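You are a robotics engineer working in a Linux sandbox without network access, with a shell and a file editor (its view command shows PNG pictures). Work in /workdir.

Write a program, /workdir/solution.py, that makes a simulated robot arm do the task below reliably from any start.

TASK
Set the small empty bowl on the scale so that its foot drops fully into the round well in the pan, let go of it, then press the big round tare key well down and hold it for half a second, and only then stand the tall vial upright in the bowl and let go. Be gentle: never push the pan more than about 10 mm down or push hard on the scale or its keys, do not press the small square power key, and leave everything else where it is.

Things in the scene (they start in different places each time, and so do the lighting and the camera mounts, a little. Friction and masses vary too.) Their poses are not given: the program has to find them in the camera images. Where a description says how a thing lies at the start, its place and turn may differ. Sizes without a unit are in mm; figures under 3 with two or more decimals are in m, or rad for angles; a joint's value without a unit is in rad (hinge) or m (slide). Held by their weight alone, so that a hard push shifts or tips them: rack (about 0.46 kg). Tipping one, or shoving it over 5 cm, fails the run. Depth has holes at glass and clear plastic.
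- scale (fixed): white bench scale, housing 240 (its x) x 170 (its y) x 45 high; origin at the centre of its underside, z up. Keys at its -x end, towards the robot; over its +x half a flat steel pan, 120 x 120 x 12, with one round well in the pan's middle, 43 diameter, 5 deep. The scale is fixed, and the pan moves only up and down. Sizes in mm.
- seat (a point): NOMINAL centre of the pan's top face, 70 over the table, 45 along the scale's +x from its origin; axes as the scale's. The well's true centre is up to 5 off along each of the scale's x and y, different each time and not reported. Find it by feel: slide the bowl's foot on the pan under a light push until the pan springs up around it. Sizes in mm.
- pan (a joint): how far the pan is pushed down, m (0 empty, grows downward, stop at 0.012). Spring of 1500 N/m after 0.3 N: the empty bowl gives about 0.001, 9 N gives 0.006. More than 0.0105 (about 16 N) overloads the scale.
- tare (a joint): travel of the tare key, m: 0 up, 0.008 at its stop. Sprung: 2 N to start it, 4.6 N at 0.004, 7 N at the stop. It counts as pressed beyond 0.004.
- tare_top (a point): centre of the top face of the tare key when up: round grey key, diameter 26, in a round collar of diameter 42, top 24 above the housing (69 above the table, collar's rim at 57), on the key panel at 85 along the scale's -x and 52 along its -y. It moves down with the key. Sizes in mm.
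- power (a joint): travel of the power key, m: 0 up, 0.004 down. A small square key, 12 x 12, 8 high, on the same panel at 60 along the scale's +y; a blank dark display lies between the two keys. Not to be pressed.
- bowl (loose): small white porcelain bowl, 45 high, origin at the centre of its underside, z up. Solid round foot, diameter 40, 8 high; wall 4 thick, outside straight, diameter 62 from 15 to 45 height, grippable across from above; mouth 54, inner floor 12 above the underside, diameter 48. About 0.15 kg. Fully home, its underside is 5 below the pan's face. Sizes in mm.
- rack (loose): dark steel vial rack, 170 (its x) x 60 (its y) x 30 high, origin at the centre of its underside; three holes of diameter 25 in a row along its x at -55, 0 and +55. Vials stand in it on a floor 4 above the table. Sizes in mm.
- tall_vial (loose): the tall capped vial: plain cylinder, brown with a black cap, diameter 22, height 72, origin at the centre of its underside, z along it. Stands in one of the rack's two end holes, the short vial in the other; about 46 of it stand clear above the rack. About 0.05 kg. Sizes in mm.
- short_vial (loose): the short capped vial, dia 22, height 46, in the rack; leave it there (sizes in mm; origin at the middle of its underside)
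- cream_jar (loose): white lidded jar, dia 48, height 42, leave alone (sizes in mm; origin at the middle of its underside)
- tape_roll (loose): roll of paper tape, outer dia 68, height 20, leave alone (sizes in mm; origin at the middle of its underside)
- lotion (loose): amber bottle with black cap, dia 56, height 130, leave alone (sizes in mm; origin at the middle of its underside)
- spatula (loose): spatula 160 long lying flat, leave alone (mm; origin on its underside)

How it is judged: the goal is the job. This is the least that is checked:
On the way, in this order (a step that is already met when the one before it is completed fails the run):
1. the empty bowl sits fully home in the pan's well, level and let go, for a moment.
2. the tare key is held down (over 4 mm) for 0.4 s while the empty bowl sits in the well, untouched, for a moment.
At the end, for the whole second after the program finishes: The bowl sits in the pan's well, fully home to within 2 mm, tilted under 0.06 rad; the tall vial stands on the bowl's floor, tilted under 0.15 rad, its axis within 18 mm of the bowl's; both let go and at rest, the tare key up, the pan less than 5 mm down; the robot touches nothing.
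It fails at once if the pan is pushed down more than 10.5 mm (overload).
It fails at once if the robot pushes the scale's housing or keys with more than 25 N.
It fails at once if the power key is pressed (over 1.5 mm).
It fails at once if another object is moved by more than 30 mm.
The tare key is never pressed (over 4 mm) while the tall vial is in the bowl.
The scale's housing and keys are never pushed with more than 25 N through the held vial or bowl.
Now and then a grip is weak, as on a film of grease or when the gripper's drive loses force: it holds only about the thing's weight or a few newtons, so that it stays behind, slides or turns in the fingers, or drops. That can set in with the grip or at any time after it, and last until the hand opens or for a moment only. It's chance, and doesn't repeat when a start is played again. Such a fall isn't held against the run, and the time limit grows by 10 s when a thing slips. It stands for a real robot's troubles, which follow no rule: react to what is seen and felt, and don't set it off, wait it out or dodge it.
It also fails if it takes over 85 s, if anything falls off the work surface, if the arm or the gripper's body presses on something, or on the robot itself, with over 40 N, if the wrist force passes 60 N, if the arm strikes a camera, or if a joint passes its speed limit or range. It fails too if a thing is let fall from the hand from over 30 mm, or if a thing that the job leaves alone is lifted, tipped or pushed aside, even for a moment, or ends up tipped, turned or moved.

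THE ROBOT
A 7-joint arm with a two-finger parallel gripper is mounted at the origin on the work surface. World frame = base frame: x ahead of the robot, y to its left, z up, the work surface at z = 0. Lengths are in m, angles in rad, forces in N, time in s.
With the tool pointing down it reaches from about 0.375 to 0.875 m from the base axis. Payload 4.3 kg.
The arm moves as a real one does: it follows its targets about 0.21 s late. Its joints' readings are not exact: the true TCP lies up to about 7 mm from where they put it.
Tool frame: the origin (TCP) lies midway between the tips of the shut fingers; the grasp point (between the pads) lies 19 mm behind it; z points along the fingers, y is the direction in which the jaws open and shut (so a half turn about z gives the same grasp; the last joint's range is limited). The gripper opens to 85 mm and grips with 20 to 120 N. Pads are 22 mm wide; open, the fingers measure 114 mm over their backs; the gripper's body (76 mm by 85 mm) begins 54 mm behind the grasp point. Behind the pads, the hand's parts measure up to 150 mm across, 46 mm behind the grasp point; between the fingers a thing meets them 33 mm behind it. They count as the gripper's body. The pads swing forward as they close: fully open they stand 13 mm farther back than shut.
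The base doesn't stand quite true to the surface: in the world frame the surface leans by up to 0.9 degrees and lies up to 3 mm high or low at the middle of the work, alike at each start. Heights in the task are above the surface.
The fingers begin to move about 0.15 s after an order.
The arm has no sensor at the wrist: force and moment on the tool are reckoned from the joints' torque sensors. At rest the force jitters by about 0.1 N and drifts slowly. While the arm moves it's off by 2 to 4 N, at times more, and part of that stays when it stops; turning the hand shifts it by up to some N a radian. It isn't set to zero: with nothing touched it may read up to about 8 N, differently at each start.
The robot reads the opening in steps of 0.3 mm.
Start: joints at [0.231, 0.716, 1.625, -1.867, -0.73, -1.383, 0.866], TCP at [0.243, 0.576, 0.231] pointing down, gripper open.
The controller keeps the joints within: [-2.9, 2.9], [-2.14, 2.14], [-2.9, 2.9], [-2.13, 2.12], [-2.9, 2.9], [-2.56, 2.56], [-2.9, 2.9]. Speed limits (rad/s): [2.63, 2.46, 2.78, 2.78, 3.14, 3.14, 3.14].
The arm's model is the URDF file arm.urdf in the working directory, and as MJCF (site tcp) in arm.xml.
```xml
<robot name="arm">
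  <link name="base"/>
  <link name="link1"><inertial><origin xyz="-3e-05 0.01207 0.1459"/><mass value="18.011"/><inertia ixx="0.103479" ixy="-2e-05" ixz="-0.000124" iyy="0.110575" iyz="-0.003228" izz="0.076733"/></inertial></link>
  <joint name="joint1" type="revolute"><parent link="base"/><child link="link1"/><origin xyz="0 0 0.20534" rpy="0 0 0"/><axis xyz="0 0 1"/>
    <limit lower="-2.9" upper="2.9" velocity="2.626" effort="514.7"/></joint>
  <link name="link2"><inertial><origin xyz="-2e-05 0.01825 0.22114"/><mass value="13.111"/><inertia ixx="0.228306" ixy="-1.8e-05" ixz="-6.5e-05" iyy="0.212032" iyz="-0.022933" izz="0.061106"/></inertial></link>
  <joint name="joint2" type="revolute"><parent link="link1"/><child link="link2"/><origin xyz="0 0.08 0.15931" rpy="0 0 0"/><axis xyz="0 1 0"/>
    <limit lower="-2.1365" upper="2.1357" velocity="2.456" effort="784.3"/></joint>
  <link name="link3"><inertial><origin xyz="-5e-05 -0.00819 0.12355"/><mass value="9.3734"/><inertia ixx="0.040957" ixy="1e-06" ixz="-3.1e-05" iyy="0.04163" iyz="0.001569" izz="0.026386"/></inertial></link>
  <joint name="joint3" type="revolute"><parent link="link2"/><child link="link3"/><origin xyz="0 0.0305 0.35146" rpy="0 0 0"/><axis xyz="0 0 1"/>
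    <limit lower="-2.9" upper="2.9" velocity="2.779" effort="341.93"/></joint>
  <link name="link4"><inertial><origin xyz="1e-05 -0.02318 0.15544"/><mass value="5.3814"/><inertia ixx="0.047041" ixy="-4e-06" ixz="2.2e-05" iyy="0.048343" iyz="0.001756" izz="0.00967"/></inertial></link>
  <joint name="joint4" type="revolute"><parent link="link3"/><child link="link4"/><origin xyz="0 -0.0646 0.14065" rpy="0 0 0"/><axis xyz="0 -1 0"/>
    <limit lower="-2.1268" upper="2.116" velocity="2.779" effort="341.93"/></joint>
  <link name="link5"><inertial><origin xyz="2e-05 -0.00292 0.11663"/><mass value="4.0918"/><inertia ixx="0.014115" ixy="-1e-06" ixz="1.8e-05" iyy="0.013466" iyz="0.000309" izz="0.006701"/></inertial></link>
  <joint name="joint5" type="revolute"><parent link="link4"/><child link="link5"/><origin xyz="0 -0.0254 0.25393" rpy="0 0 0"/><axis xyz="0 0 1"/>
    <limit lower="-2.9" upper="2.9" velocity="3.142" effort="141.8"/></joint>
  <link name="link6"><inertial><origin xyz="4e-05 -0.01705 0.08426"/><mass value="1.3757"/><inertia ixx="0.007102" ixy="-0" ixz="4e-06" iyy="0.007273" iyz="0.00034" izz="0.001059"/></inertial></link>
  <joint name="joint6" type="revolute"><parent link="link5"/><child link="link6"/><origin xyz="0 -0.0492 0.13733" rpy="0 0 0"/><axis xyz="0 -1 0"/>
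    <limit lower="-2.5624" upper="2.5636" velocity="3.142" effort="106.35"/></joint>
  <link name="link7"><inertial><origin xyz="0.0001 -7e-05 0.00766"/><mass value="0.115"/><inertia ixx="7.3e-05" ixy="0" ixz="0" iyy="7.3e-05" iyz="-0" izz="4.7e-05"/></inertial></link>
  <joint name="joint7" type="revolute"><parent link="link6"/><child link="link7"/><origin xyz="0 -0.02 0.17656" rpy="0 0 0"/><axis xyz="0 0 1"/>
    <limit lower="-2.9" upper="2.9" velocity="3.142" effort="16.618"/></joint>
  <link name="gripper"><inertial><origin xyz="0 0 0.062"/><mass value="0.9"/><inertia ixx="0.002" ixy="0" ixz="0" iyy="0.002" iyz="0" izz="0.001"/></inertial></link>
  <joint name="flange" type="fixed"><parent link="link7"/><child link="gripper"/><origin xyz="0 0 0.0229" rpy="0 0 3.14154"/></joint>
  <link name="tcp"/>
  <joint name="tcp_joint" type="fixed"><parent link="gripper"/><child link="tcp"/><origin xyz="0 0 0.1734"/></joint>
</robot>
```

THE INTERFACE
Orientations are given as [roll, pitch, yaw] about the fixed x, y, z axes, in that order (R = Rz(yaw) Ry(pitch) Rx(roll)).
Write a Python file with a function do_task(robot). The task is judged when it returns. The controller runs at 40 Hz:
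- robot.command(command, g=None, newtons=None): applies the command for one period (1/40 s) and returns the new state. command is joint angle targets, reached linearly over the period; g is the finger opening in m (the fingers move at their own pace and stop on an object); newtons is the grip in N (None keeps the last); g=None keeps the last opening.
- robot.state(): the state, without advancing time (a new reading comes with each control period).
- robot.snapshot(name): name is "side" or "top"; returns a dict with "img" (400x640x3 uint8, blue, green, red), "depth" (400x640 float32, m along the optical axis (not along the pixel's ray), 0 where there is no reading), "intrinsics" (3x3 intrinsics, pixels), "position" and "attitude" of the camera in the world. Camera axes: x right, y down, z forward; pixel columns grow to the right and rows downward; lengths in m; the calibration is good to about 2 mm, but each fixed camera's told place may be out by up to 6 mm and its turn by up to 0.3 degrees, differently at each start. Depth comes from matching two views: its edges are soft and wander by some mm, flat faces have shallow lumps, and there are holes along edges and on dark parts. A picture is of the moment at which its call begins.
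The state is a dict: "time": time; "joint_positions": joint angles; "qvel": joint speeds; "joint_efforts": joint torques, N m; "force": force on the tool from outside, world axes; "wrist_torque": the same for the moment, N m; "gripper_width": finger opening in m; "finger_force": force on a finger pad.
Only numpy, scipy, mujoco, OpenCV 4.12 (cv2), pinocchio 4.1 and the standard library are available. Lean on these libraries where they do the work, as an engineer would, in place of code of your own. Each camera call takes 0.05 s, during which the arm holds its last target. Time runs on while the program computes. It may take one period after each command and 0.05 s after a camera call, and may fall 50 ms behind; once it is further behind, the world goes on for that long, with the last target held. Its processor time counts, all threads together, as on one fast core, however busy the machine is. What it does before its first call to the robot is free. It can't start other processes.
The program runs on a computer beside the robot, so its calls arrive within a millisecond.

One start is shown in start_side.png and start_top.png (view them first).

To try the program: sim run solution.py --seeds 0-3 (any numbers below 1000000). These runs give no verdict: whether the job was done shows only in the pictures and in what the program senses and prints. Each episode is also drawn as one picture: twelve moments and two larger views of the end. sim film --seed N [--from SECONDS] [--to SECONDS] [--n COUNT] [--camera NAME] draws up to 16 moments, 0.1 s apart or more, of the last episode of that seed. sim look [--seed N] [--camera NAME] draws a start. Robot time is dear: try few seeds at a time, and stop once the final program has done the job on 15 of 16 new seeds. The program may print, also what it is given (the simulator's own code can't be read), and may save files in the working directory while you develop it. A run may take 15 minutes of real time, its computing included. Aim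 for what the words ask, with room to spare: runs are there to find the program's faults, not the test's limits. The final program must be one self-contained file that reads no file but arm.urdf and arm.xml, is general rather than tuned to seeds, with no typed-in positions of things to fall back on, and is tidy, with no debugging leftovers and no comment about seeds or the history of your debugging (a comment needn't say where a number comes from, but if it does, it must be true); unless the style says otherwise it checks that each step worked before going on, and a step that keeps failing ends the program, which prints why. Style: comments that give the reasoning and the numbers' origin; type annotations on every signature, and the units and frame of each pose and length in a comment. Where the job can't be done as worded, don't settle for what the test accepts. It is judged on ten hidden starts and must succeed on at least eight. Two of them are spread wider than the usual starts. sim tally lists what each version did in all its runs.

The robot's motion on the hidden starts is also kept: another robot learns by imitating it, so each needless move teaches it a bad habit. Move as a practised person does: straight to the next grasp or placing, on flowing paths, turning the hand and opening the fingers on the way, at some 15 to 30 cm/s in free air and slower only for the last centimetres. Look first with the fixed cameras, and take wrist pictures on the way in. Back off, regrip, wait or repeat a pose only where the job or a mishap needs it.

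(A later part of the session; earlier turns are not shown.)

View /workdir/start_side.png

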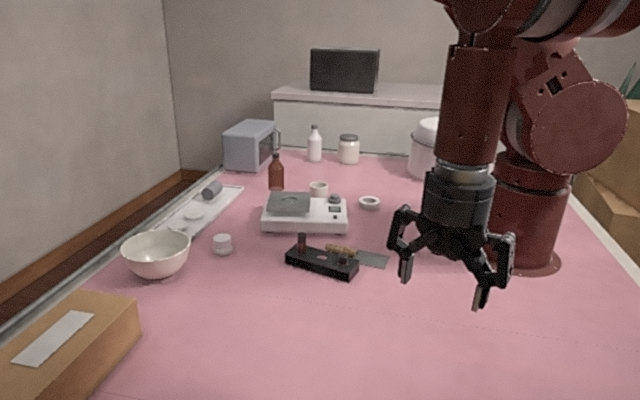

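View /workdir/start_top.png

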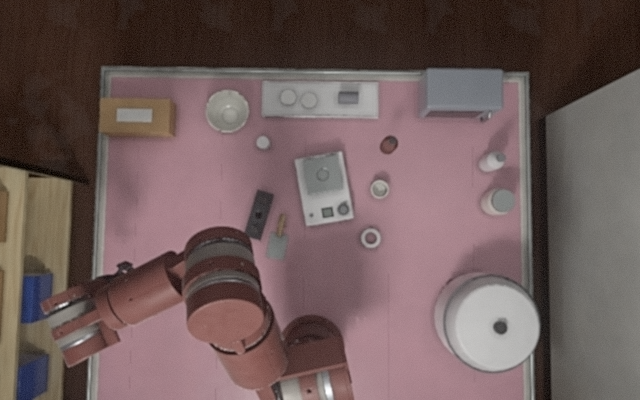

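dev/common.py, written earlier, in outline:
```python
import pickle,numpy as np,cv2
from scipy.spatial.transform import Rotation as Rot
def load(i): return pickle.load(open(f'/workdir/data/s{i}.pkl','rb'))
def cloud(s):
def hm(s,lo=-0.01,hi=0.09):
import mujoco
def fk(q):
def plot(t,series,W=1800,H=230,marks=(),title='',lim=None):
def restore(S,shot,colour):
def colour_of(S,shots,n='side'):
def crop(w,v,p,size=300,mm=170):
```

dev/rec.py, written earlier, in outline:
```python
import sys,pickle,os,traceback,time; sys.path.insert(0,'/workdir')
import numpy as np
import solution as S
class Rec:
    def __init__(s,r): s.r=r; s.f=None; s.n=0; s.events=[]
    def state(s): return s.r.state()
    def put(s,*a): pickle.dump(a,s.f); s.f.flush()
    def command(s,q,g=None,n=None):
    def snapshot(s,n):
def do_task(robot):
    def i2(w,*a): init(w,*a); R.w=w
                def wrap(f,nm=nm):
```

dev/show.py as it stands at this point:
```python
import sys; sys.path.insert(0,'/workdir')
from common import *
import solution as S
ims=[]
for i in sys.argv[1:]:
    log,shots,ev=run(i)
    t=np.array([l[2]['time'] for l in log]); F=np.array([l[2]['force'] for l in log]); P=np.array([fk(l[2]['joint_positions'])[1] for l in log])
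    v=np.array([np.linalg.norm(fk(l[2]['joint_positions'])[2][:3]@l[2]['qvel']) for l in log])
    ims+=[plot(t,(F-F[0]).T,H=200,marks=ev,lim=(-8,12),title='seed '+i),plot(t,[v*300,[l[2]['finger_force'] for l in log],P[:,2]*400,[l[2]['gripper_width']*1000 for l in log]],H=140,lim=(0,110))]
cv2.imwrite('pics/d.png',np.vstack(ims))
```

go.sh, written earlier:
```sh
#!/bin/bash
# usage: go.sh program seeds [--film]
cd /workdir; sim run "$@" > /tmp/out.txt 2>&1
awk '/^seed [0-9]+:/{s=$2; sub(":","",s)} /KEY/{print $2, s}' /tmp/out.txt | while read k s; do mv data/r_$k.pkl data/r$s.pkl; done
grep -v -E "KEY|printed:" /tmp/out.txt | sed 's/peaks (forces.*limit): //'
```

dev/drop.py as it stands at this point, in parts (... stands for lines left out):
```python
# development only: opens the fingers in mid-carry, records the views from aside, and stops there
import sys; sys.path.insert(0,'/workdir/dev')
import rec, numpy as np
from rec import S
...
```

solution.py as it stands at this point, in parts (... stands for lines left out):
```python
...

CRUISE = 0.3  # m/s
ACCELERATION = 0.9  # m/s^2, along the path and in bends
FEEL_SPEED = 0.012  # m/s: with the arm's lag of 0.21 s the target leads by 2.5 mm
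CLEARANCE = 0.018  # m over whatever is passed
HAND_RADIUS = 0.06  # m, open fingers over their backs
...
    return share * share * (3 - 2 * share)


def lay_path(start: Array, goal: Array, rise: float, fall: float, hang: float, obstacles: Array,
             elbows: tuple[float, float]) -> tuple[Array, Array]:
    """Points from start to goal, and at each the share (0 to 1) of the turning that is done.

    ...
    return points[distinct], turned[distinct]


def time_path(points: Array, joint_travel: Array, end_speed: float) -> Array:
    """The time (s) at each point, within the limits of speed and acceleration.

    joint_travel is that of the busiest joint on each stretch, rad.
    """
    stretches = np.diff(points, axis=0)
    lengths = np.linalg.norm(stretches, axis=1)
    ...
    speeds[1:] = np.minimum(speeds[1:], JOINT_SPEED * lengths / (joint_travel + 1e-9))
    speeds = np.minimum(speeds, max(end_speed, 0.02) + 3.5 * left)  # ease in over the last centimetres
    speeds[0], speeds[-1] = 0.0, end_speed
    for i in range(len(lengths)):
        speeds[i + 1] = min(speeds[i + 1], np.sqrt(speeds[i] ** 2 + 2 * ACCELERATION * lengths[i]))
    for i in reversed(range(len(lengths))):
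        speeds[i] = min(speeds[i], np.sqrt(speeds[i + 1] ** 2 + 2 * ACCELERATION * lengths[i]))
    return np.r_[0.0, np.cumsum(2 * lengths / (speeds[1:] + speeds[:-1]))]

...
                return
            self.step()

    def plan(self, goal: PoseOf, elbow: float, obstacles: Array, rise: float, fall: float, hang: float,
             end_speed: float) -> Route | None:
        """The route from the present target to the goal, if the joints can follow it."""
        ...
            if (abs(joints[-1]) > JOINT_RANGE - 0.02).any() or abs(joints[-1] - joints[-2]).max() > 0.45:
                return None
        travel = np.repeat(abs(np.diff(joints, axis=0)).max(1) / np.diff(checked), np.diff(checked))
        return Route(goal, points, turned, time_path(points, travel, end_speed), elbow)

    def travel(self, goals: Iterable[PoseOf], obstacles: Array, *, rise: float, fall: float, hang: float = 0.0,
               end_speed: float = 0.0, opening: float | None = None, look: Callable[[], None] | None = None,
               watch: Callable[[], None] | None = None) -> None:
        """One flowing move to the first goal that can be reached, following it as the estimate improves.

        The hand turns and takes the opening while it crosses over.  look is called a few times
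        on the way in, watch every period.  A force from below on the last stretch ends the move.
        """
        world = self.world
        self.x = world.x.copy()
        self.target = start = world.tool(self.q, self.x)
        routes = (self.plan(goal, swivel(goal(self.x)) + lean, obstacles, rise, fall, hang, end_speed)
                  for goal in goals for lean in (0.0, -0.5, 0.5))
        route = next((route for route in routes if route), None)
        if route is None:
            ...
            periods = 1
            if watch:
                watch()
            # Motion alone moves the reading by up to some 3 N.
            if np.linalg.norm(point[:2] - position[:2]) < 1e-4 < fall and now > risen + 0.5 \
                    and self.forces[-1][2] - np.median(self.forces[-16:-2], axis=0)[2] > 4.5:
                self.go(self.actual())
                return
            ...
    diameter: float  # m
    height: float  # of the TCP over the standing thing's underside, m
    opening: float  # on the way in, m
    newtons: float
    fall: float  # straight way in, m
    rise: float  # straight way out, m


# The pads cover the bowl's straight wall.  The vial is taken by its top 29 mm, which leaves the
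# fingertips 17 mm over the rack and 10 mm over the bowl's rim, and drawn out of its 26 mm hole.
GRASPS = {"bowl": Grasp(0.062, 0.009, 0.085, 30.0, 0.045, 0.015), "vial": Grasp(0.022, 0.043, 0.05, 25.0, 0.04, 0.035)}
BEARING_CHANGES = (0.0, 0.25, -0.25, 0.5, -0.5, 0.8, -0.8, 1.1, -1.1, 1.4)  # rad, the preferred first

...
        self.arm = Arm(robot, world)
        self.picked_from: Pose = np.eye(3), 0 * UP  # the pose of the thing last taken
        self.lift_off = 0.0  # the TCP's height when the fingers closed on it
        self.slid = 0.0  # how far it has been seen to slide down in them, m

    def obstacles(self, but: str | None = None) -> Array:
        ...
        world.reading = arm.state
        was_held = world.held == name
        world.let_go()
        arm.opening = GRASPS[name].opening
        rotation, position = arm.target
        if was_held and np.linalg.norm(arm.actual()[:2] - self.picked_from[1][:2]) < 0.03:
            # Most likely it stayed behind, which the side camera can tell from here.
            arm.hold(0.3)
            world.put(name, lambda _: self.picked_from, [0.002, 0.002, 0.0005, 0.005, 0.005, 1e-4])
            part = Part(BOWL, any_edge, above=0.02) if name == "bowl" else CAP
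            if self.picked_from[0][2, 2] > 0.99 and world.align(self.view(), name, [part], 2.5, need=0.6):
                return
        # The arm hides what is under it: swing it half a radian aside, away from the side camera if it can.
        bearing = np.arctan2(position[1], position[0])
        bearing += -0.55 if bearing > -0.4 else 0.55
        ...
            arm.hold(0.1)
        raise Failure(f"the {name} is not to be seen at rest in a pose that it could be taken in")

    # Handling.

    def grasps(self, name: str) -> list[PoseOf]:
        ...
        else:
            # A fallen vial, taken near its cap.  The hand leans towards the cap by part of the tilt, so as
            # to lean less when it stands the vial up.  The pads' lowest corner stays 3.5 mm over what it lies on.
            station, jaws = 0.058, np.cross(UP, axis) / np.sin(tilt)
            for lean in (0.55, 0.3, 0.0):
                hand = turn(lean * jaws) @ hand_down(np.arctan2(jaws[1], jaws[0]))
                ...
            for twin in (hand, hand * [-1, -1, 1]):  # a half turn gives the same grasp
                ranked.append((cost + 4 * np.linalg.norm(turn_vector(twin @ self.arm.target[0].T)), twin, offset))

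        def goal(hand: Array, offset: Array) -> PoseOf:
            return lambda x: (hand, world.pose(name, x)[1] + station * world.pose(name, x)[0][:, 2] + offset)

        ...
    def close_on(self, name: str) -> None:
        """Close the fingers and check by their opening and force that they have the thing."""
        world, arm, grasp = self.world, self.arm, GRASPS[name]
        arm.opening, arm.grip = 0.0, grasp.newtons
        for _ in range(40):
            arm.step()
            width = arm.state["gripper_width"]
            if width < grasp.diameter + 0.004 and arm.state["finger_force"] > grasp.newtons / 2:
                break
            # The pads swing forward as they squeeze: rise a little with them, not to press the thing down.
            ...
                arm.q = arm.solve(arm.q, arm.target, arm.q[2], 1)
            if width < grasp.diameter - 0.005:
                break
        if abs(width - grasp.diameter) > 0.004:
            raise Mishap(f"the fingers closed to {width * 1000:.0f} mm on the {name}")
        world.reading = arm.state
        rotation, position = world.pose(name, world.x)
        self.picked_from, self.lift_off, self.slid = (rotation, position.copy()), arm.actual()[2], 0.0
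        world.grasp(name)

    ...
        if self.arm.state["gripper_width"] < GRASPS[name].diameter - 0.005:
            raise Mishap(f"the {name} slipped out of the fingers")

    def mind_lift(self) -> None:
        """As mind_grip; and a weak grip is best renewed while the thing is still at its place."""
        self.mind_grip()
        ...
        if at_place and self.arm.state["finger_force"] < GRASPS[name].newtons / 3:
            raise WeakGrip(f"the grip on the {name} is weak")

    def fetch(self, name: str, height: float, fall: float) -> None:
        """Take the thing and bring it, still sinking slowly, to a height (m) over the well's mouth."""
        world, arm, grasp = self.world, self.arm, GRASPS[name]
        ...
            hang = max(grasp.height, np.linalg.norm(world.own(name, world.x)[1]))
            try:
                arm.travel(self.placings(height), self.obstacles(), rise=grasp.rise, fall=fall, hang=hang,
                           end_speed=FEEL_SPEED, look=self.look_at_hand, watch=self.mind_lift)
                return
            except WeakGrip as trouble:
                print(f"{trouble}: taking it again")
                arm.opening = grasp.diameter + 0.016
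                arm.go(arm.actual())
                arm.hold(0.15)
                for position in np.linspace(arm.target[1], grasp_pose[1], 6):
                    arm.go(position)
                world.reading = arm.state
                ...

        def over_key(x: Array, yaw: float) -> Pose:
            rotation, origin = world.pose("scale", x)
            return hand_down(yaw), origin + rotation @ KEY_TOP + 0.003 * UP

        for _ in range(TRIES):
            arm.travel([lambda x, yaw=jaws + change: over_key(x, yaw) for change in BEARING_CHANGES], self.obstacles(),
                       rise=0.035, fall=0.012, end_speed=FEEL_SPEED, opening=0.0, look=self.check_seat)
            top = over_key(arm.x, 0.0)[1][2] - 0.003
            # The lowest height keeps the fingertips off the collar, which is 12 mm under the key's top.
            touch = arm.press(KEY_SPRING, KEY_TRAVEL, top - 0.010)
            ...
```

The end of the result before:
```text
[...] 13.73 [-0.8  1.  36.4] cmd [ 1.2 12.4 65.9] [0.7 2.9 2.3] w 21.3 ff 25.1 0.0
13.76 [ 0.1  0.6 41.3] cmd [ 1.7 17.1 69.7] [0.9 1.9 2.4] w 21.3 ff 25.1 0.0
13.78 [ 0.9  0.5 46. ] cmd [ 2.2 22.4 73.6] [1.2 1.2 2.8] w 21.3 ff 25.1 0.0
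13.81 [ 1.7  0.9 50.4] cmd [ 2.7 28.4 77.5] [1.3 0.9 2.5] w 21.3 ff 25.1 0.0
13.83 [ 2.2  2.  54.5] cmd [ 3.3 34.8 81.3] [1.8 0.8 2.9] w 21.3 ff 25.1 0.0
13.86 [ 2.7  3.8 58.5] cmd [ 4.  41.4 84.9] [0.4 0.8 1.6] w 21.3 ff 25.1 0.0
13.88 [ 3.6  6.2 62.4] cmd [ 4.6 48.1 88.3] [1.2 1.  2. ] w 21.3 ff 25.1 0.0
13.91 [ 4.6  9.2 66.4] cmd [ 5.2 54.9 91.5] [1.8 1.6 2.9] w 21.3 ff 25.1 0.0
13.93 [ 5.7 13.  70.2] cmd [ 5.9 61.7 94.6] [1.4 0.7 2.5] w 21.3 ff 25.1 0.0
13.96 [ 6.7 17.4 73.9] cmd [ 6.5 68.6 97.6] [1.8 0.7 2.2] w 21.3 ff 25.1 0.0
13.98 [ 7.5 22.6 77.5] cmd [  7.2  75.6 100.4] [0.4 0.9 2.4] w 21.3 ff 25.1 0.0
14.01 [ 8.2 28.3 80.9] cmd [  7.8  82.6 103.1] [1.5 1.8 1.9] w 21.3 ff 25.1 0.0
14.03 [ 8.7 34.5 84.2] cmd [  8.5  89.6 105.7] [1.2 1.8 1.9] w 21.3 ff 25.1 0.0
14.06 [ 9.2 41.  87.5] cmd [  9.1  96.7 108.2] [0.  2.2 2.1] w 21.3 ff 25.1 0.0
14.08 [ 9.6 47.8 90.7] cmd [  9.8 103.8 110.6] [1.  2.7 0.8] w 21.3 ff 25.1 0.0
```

```bash
cd /workdir; cat > dev/lag.py <<'E'
from common import *
np.set_printoptions(precision=3,suppress=True,linewidth=250)
N=36; H=[]
data=[]
for i in range(7,13):
    log,_,_=run(i); t=np.array([l[2]['time'] for l in log]); k=np.rint((t-t[0])/.025).astype(int); U=np.zeros((k[-1]+1,7)); 
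    idx=np.searchsorted(k,np.arange(k[-1]+1),side='right')-1; U=np.array([l[0] for l in log])[idx]; Q=np.array([l[2]['joint_positions'] for l in log]); data.append((k,U,Q))
for j in range(7):
    A=[];b=[]
    for k,U,Q in data:
        m=k>=N+1; kk=k[m]; dU=np.diff(U[:,j],prepend=U[0,j]); A.append(np.c_[np.array([dU[kk-n] for n in range(N)]).T]); b.append(U[kk,j]-Q[m,j])
    A=np.vstack(A); b=np.concatenate(b); D=np.diff(np.eye(N),2,axis=0)*.01; h=np.linalg.lstsq(np.vstack([A,D]),np.r_[b,np.zeros(N-2)],rcond=None)[0]
    H.append(1-h); n=np.arange(N)+.5; m1=h.sum()*.025; m2=2*(h*n).sum()*.025**2; print(j,'res mrad %.2f'%((b-A@h).std()*1000),'lag %.4f var %.5f'%(m1,m2-m1**2))
cv2.imwrite('pics/d.png',plot(np.arange(N)*1.,H,W=1200,H=600))
E
python dev/lag.py
```

View /workdir/pics/d.png

```text
0 res mrad 2.09 lag 0.2037 var 0.00699
1 res mrad 2.47 lag 0.2076 var -0.00498
2 res mrad 1.09 lag 0.2052 var 0.00867
3 res mrad 2.88 lag 0.2183 var 0.00887
4 res mrad 1.62 lag 0.2081 var 0.00929
5 res mrad 2.04 lag 0.2100 var 0.00528
6 res mrad 0.88 lag 0.2013 var 0.01339
```

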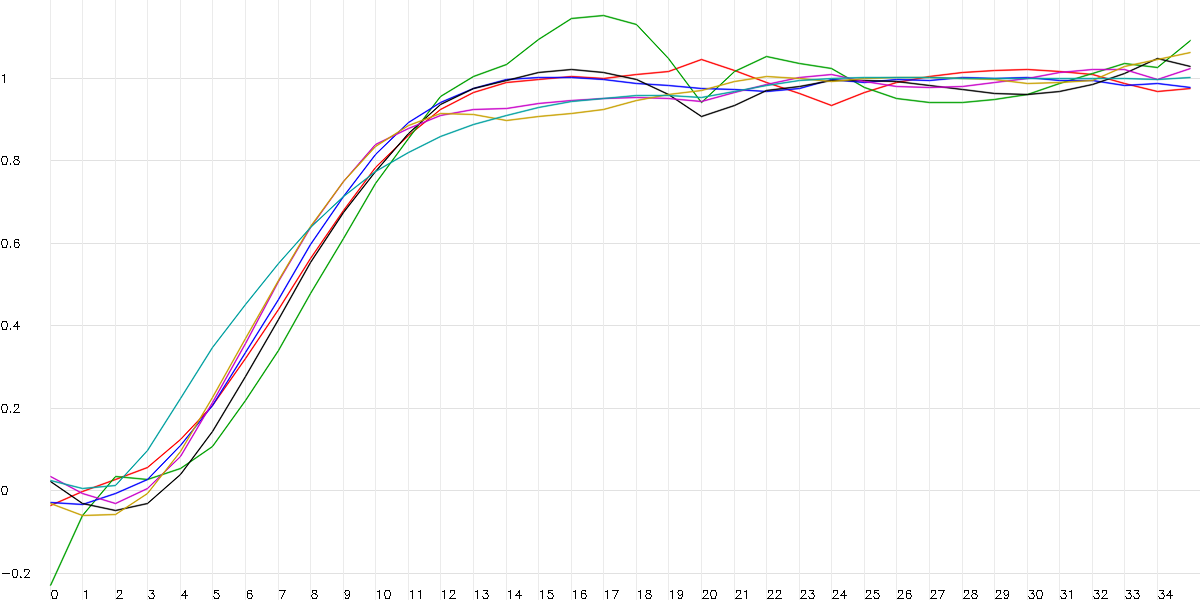

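```bash
cd /workdir; python - <<'E'
s=open('solution.py').read()
def rep(a,b,n=1):
    global s
    assert s.count(a)>=1,a
    s=s.replace(a,b)
rep("def time_path(points: Array, joint_travel: Array, end_speed: float) -> Array:","def time_path(points: Array, joint_travel: Array, gentle: float, end_speed: float) -> Array:")
rep("    joint_travel is that of the busiest joint on each stretch, rad.\n","    joint_travel is that of the busiest joint on each stretch, rad; over the first gentle metres\n    the hand gathers speed slowly.\n")
rep('''    for i in range(len(lengths)):
        speeds[i + 1] = min(speeds[i + 1], np.sqrt(speeds[i] ** 2 + 2 * ACCELERATION * lengths[i]))
''','''    for i in range(len(lengths)):
        acceleration = GENTLE_ACCELERATION if left[0] - left[i] < gentle else ACCELERATION
        speeds[i + 1] = min(speeds[i + 1], np.sqrt(speeds[i] ** 2 + 2 * acceleration * lengths[i]))
''')
rep("FEEL_SPEED = 0.012","GENTLE_ACCELERATION = 0.22  # m/s^2: the joints lag unlike, so the TCP strays some 4 mm per m/s^2\nFEEL_SPEED = 0.012")
rep('''hang: float,
             end_speed: float) -> Route | None:''','''hang: float,
             gentle: float, end_speed: float) -> Route | None:''')
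rep("time_path(points, travel, end_speed)","time_path(points, travel, gentle, end_speed)")
rep('''               end_speed: float = 0.0, opening: float | None = None, look: Callable[[], None] | None = None,
               watch: Callable[[], None] | None = None) -> None:''','''               gentle: float = 0.0, end_speed: float = 0.0, opening: float | None = None,
               look: Callable[[], None] | None = None, watch: Callable[[], bool] | None = None) -> None:''')
rep("on the way in, watch every period.  A force from below on the last stretch ends the move.","on the way in; watch is called every period, and asks for a further look by returning True.\n        A force from below on the last stretch ends the move.")
rep("rise, fall, hang, end_speed)\n","rise, fall, hang, gentle, end_speed)\n")
rep('''            if watch:
                watch()
            # Motion alone''','''            if watch and watch() and not (due and due[0] < now + 0.3):
                due.insert(0, now + 0.25)
            # Motion alone''')
rep('''    newtons: float
    fall: float  # straight way in, m
    rise: float  # straight way out, m
''','''    fall: float  # straight way in, m
    rise: float  # straight way out, m
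''')
rep('''GRASPS = {"bowl": Grasp(0.062, 0.009, 0.085, 30.0, 0.045, 0.015), "vial": Grasp(0.022, 0.043, 0.05, 25.0, 0.04, 0.035)}''','''GRASPS = {"bowl": Grasp(0.062, 0.010, 0.085, 0.045, 0.012), "vial": Grasp(0.022, 0.043, 0.046, 0.04, 0.036)}
# N.  The pads swing forward as they squeeze and so press the thing down: firm up only once it is lifted.
CLOSING_GRIP, CARRYING_GRIP, WEAK_GRIP = 20.0, 32.0, 9.0''')
rep("arm.opening, arm.grip = 0.0, grasp.newtons","arm.opening, arm.grip = 0.0, CLOSING_GRIP")
a=s.index('''            if width < grasp.diameter + 0.004 and arm.state["finger_force"]'''); b=s.index("        if abs(width - grasp.diameter) > 0.004:")
s=s[:a]+'''            squeezing = width < grasp.diameter + 0.004 and arm.state["finger_force"] > WEAK_GRIP
            if squeezing or width < grasp.diameter - 0.005:
                break
'''+s[b:]
a=s.index("    def mind_lift("); b=s.index("    def fetch(")
s=s[:a]+'''    def mind_carry(self) -> bool:
        """As mind_grip.  A weak grip is best renewed while the thing is still at its place;
        later it calls for a look (True), as the thing may be sliding."""
        self.mind_grip()
        arm = self.arm
        self.lifted |= arm.actual()[2] > self.lift_off + 0.008
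        if self.lifted:
            arm.grip = CARRYING_GRIP
        weak = arm.state["finger_force"] < WEAK_GRIP
        if weak and not self.lifted:
            raise WeakGrip(f"the grip on the {self.world.held} is weak")
        return weak

'''+s[b:]
rep('''        self.picked_from, self.lift_off, self.slid = (rotation, position.copy()), arm.actual()[2], 0.0''','''        self.picked_from, self.lift_off = (rotation, position.copy()), arm.actual()[2]
        self.lifted, self.slid = False, 0.0''')
rep("        self.slid = 0.0  # how","        self.lifted = False  # whether it has left its place\n        self.slid = 0.0  # how")
rep('''                           end_speed=FEEL_SPEED, look=self.look_at_hand, watch=self.mind_lift)''','''                           gentle=grasp.rise - 0.008, end_speed=FEEL_SPEED, look=self.look_at_hand,
                           watch=self.mind_carry)''')
rep('''                arm.hold(0.15)
                for position in np.linspace(arm.target[1], grasp_pose[1], 6):''','''                for position in np.linspace(arm.target[1], grasp_pose[1], 14):''')
rep('''        arm.opening = GRASPS[name].opening
        rotation, position = arm.target
''','''        arm.opening = GRASPS[name].opening
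        arm.go(np.r_[arm.target[1][:2], max(arm.target[1][2], arm.actual()[2])])  # no further down
        rotation, position = arm.target
''')
rep('''Part(BOWL, any_edge, above=0.02) if name''','''Part(BOWL, table_edge, above=0.02) if name''')
a=s.index("        # The arm hides what is under it"); b=s.index("    # Handling.")
s=s[:a]+'''        # The arm hides what is under it: swing it aside, first away from the side camera if there is room.
        bearing = np.arctan2(position[1], position[0])
        for change in (-0.75, 0.75) if bearing > -0.25 else (0.75, -0.75):
            heading = np.clip(bearing + change, -1.1, 1.1)
            aside = np.array([0.56 * np.cos(heading), 0.56 * np.sin(heading), 0.21])
            jaws = np.arctan2(rotation[1, 1], rotation[0, 1])
            arm.travel([lambda _, yaw=yaw: (hand_down(yaw), aside) for yaw in (jaws, 0.0, 0.8, -0.8, np.pi)],
                       self.obstacles(but=name), rise=0.04 if arm.target[1][2] < 0.2 else 0.0, fall=0.0)
            if self.seen_at_rest(name):
                return
        raise Failure(f"the {name} is not to be seen at rest in a pose that it could be taken in")

    def seen_at_rest(self, name: str) -> bool:
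        """Look with both cameras until the thing is seen twice in the same place, so is not rolling."""
        world, last, misses = self.world, None, 0
        for _ in range(12):
            self.arm.hold(0.2)
            survey = Survey(world, self.view("top"), self.view())
            if not (survey.find_loose_vial(self.first_survey) if name == "vial"
                    else survey.find_bowl_on_scale() or survey.find_bowl()):
                misses += 1
                if misses == 2:
                    return False
                continue
            rotation, origin = world.pose(name, world.x)
            middle = origin + 0.03 * rotation[:, 2]
            if last is not None and np.linalg.norm(middle - last) < 0.005:
                return True
            last = middle
        return False

'''+s[b:]
rep('''            station, jaws = 0.058, np.cross(UP, axis) / np.sin(tilt)''','''            station, jaws = 0.055 + 0.007 * axis[2], np.cross(UP, axis) / np.sin(tilt)''')
rep('''        def goal(hand: Array, offset: Array) -> PoseOf:''','''        if tilt > 0.25 and min(cost for cost, _, _ in ranked) > 60:
            raise Failure("there is no room for the fingers beside the fallen vial")

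        def goal(hand: Array, offset: Array) -> PoseOf:''')
rep("KEY_TOP + 0.003 * UP","KEY_TOP + 0.005 * UP")
rep("top = over_key(arm.x, 0.0)[1][2] - 0.003","top = over_key(arm.x, 0.0)[1][2] - 0.005")
open('solution.py','w').write(s)
E
cat > dev/off.py <<'E'
# development only: spoils the aim at the well
import sys; sys.path.insert(0,'/workdir/dev')
import rec, numpy as np
from rec import S
old=S.World.grasp
def g(w,name):
    old(w,name)
    if name=='bowl':
        k=int(abs(w.x[0])*1e7)%8; a=k*np.pi/4; r=(.0035,.005,.0065)[k%3]; d=r*np.array([np.cos(a),np.sin(a)*.7]); w.x[w.at['bowl']][:2]+=d; print('offset',d*1000)
S.World.grasp=g
do_task=rec.do_task
E
dev/go.sh dev/off.py --seeds 13-16 | grep -v drawn; python dev/show.py 13 14 15 16
```

View /workdir/pics/d.png

```text
seed 13: ran (23.32 s, 0.14 s of it while the program computed)
  {'wrist_N': 16.01, 'joint_speed': 0.56}
    offset [3.53553391 2.47487373]
    seat 1.4945282302982061 0.9403394925985712
    seat 3.4285238679831602 0.7566633470277585
    seat -2.791945311178365 0.6699641478566942
    seat -3.6936969884826114 1.0377100231876017
    seat -4.179387786243952 -3.437607382202446
    level -3.780565774068101
    level -3.716154456890913
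    key 1.3269178881579469 6.3571273161788096 [3.69233659 0.90960997 5.32729788]
    vial -0.6302598622713734 0.0
    stand 1.1756075278468447
    Done: the bowl is in the well, the scale is tared and the vial stands in the bowl.
seed 14: ran (70.97 s, 0.14 s of it while the program computed)
  {'wrist_N': 19.35, 'joint_speed': 0.59}
    offset [-4.59619408 -3.21733585]
    seat 1.789631125733826 0.8871826485110227
    seat 0.0 0.0
    seat 0.0 0.0
    seat 0.0 0.4506692464762152
    seat 0.0 0.0
    seat 0.0 0.5893876002650705
    seat 0.0 -5.504443056290137
    level -6.795723794185575
    level -6.519108099880114
    key 0.8795879841877602 6.292118219560564 [1.67663122 1.69053198 6.12613306]
    vial 1.323060538574089 0.0
    stand 4.727618709862602
    Done: the bowl is in the well, the scale is tared and the vial stands in the bowl.
seed 15: ran (23.27 s, 0.15 s of it while the program computed)
  {'wrist_N': 17.82, 'joint_speed': 0.55}
    offset [-2.47487373  1.73241161]
    seat 0.6489276847312098 -2.3301525498100193
    seat -5.379320136075533 -7.314131530407803
    level -6.569496119015569
    level -6.435042242972963
    key 0.9145153234702413 6.28214674701176 [ 2.01214385 -0.80760512  4.63439203]
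    vial 0.843160492215625 0.0
    stand 3.1588765890175896
    Done: the bowl is in the well, the scale is tared and the vial stands in the bowl.
seed 16: ran (28.29 s, 0.17 s of it while the program computed)
  {'wrist_N': 10.14, 'joint_speed': 0.59}
    offset [3.9801021e-16 4.5500000e+00]
    seat -0.35760884327200315 -2.104799116641076
    seat -4.369544096280473 -6.0589003474166025
    level -5.14831742876469
    level -5.113947729260021
    key 1.9495064082969693 6.299515418406218 [3.57853186 2.56254356 5.81919963]
    vial -0.03672483891847822 0.0
    stand 3.8873916759112337
    Done: the bowl is in the well, the scale is tared and the vial stands in the bowl.
4 run
```

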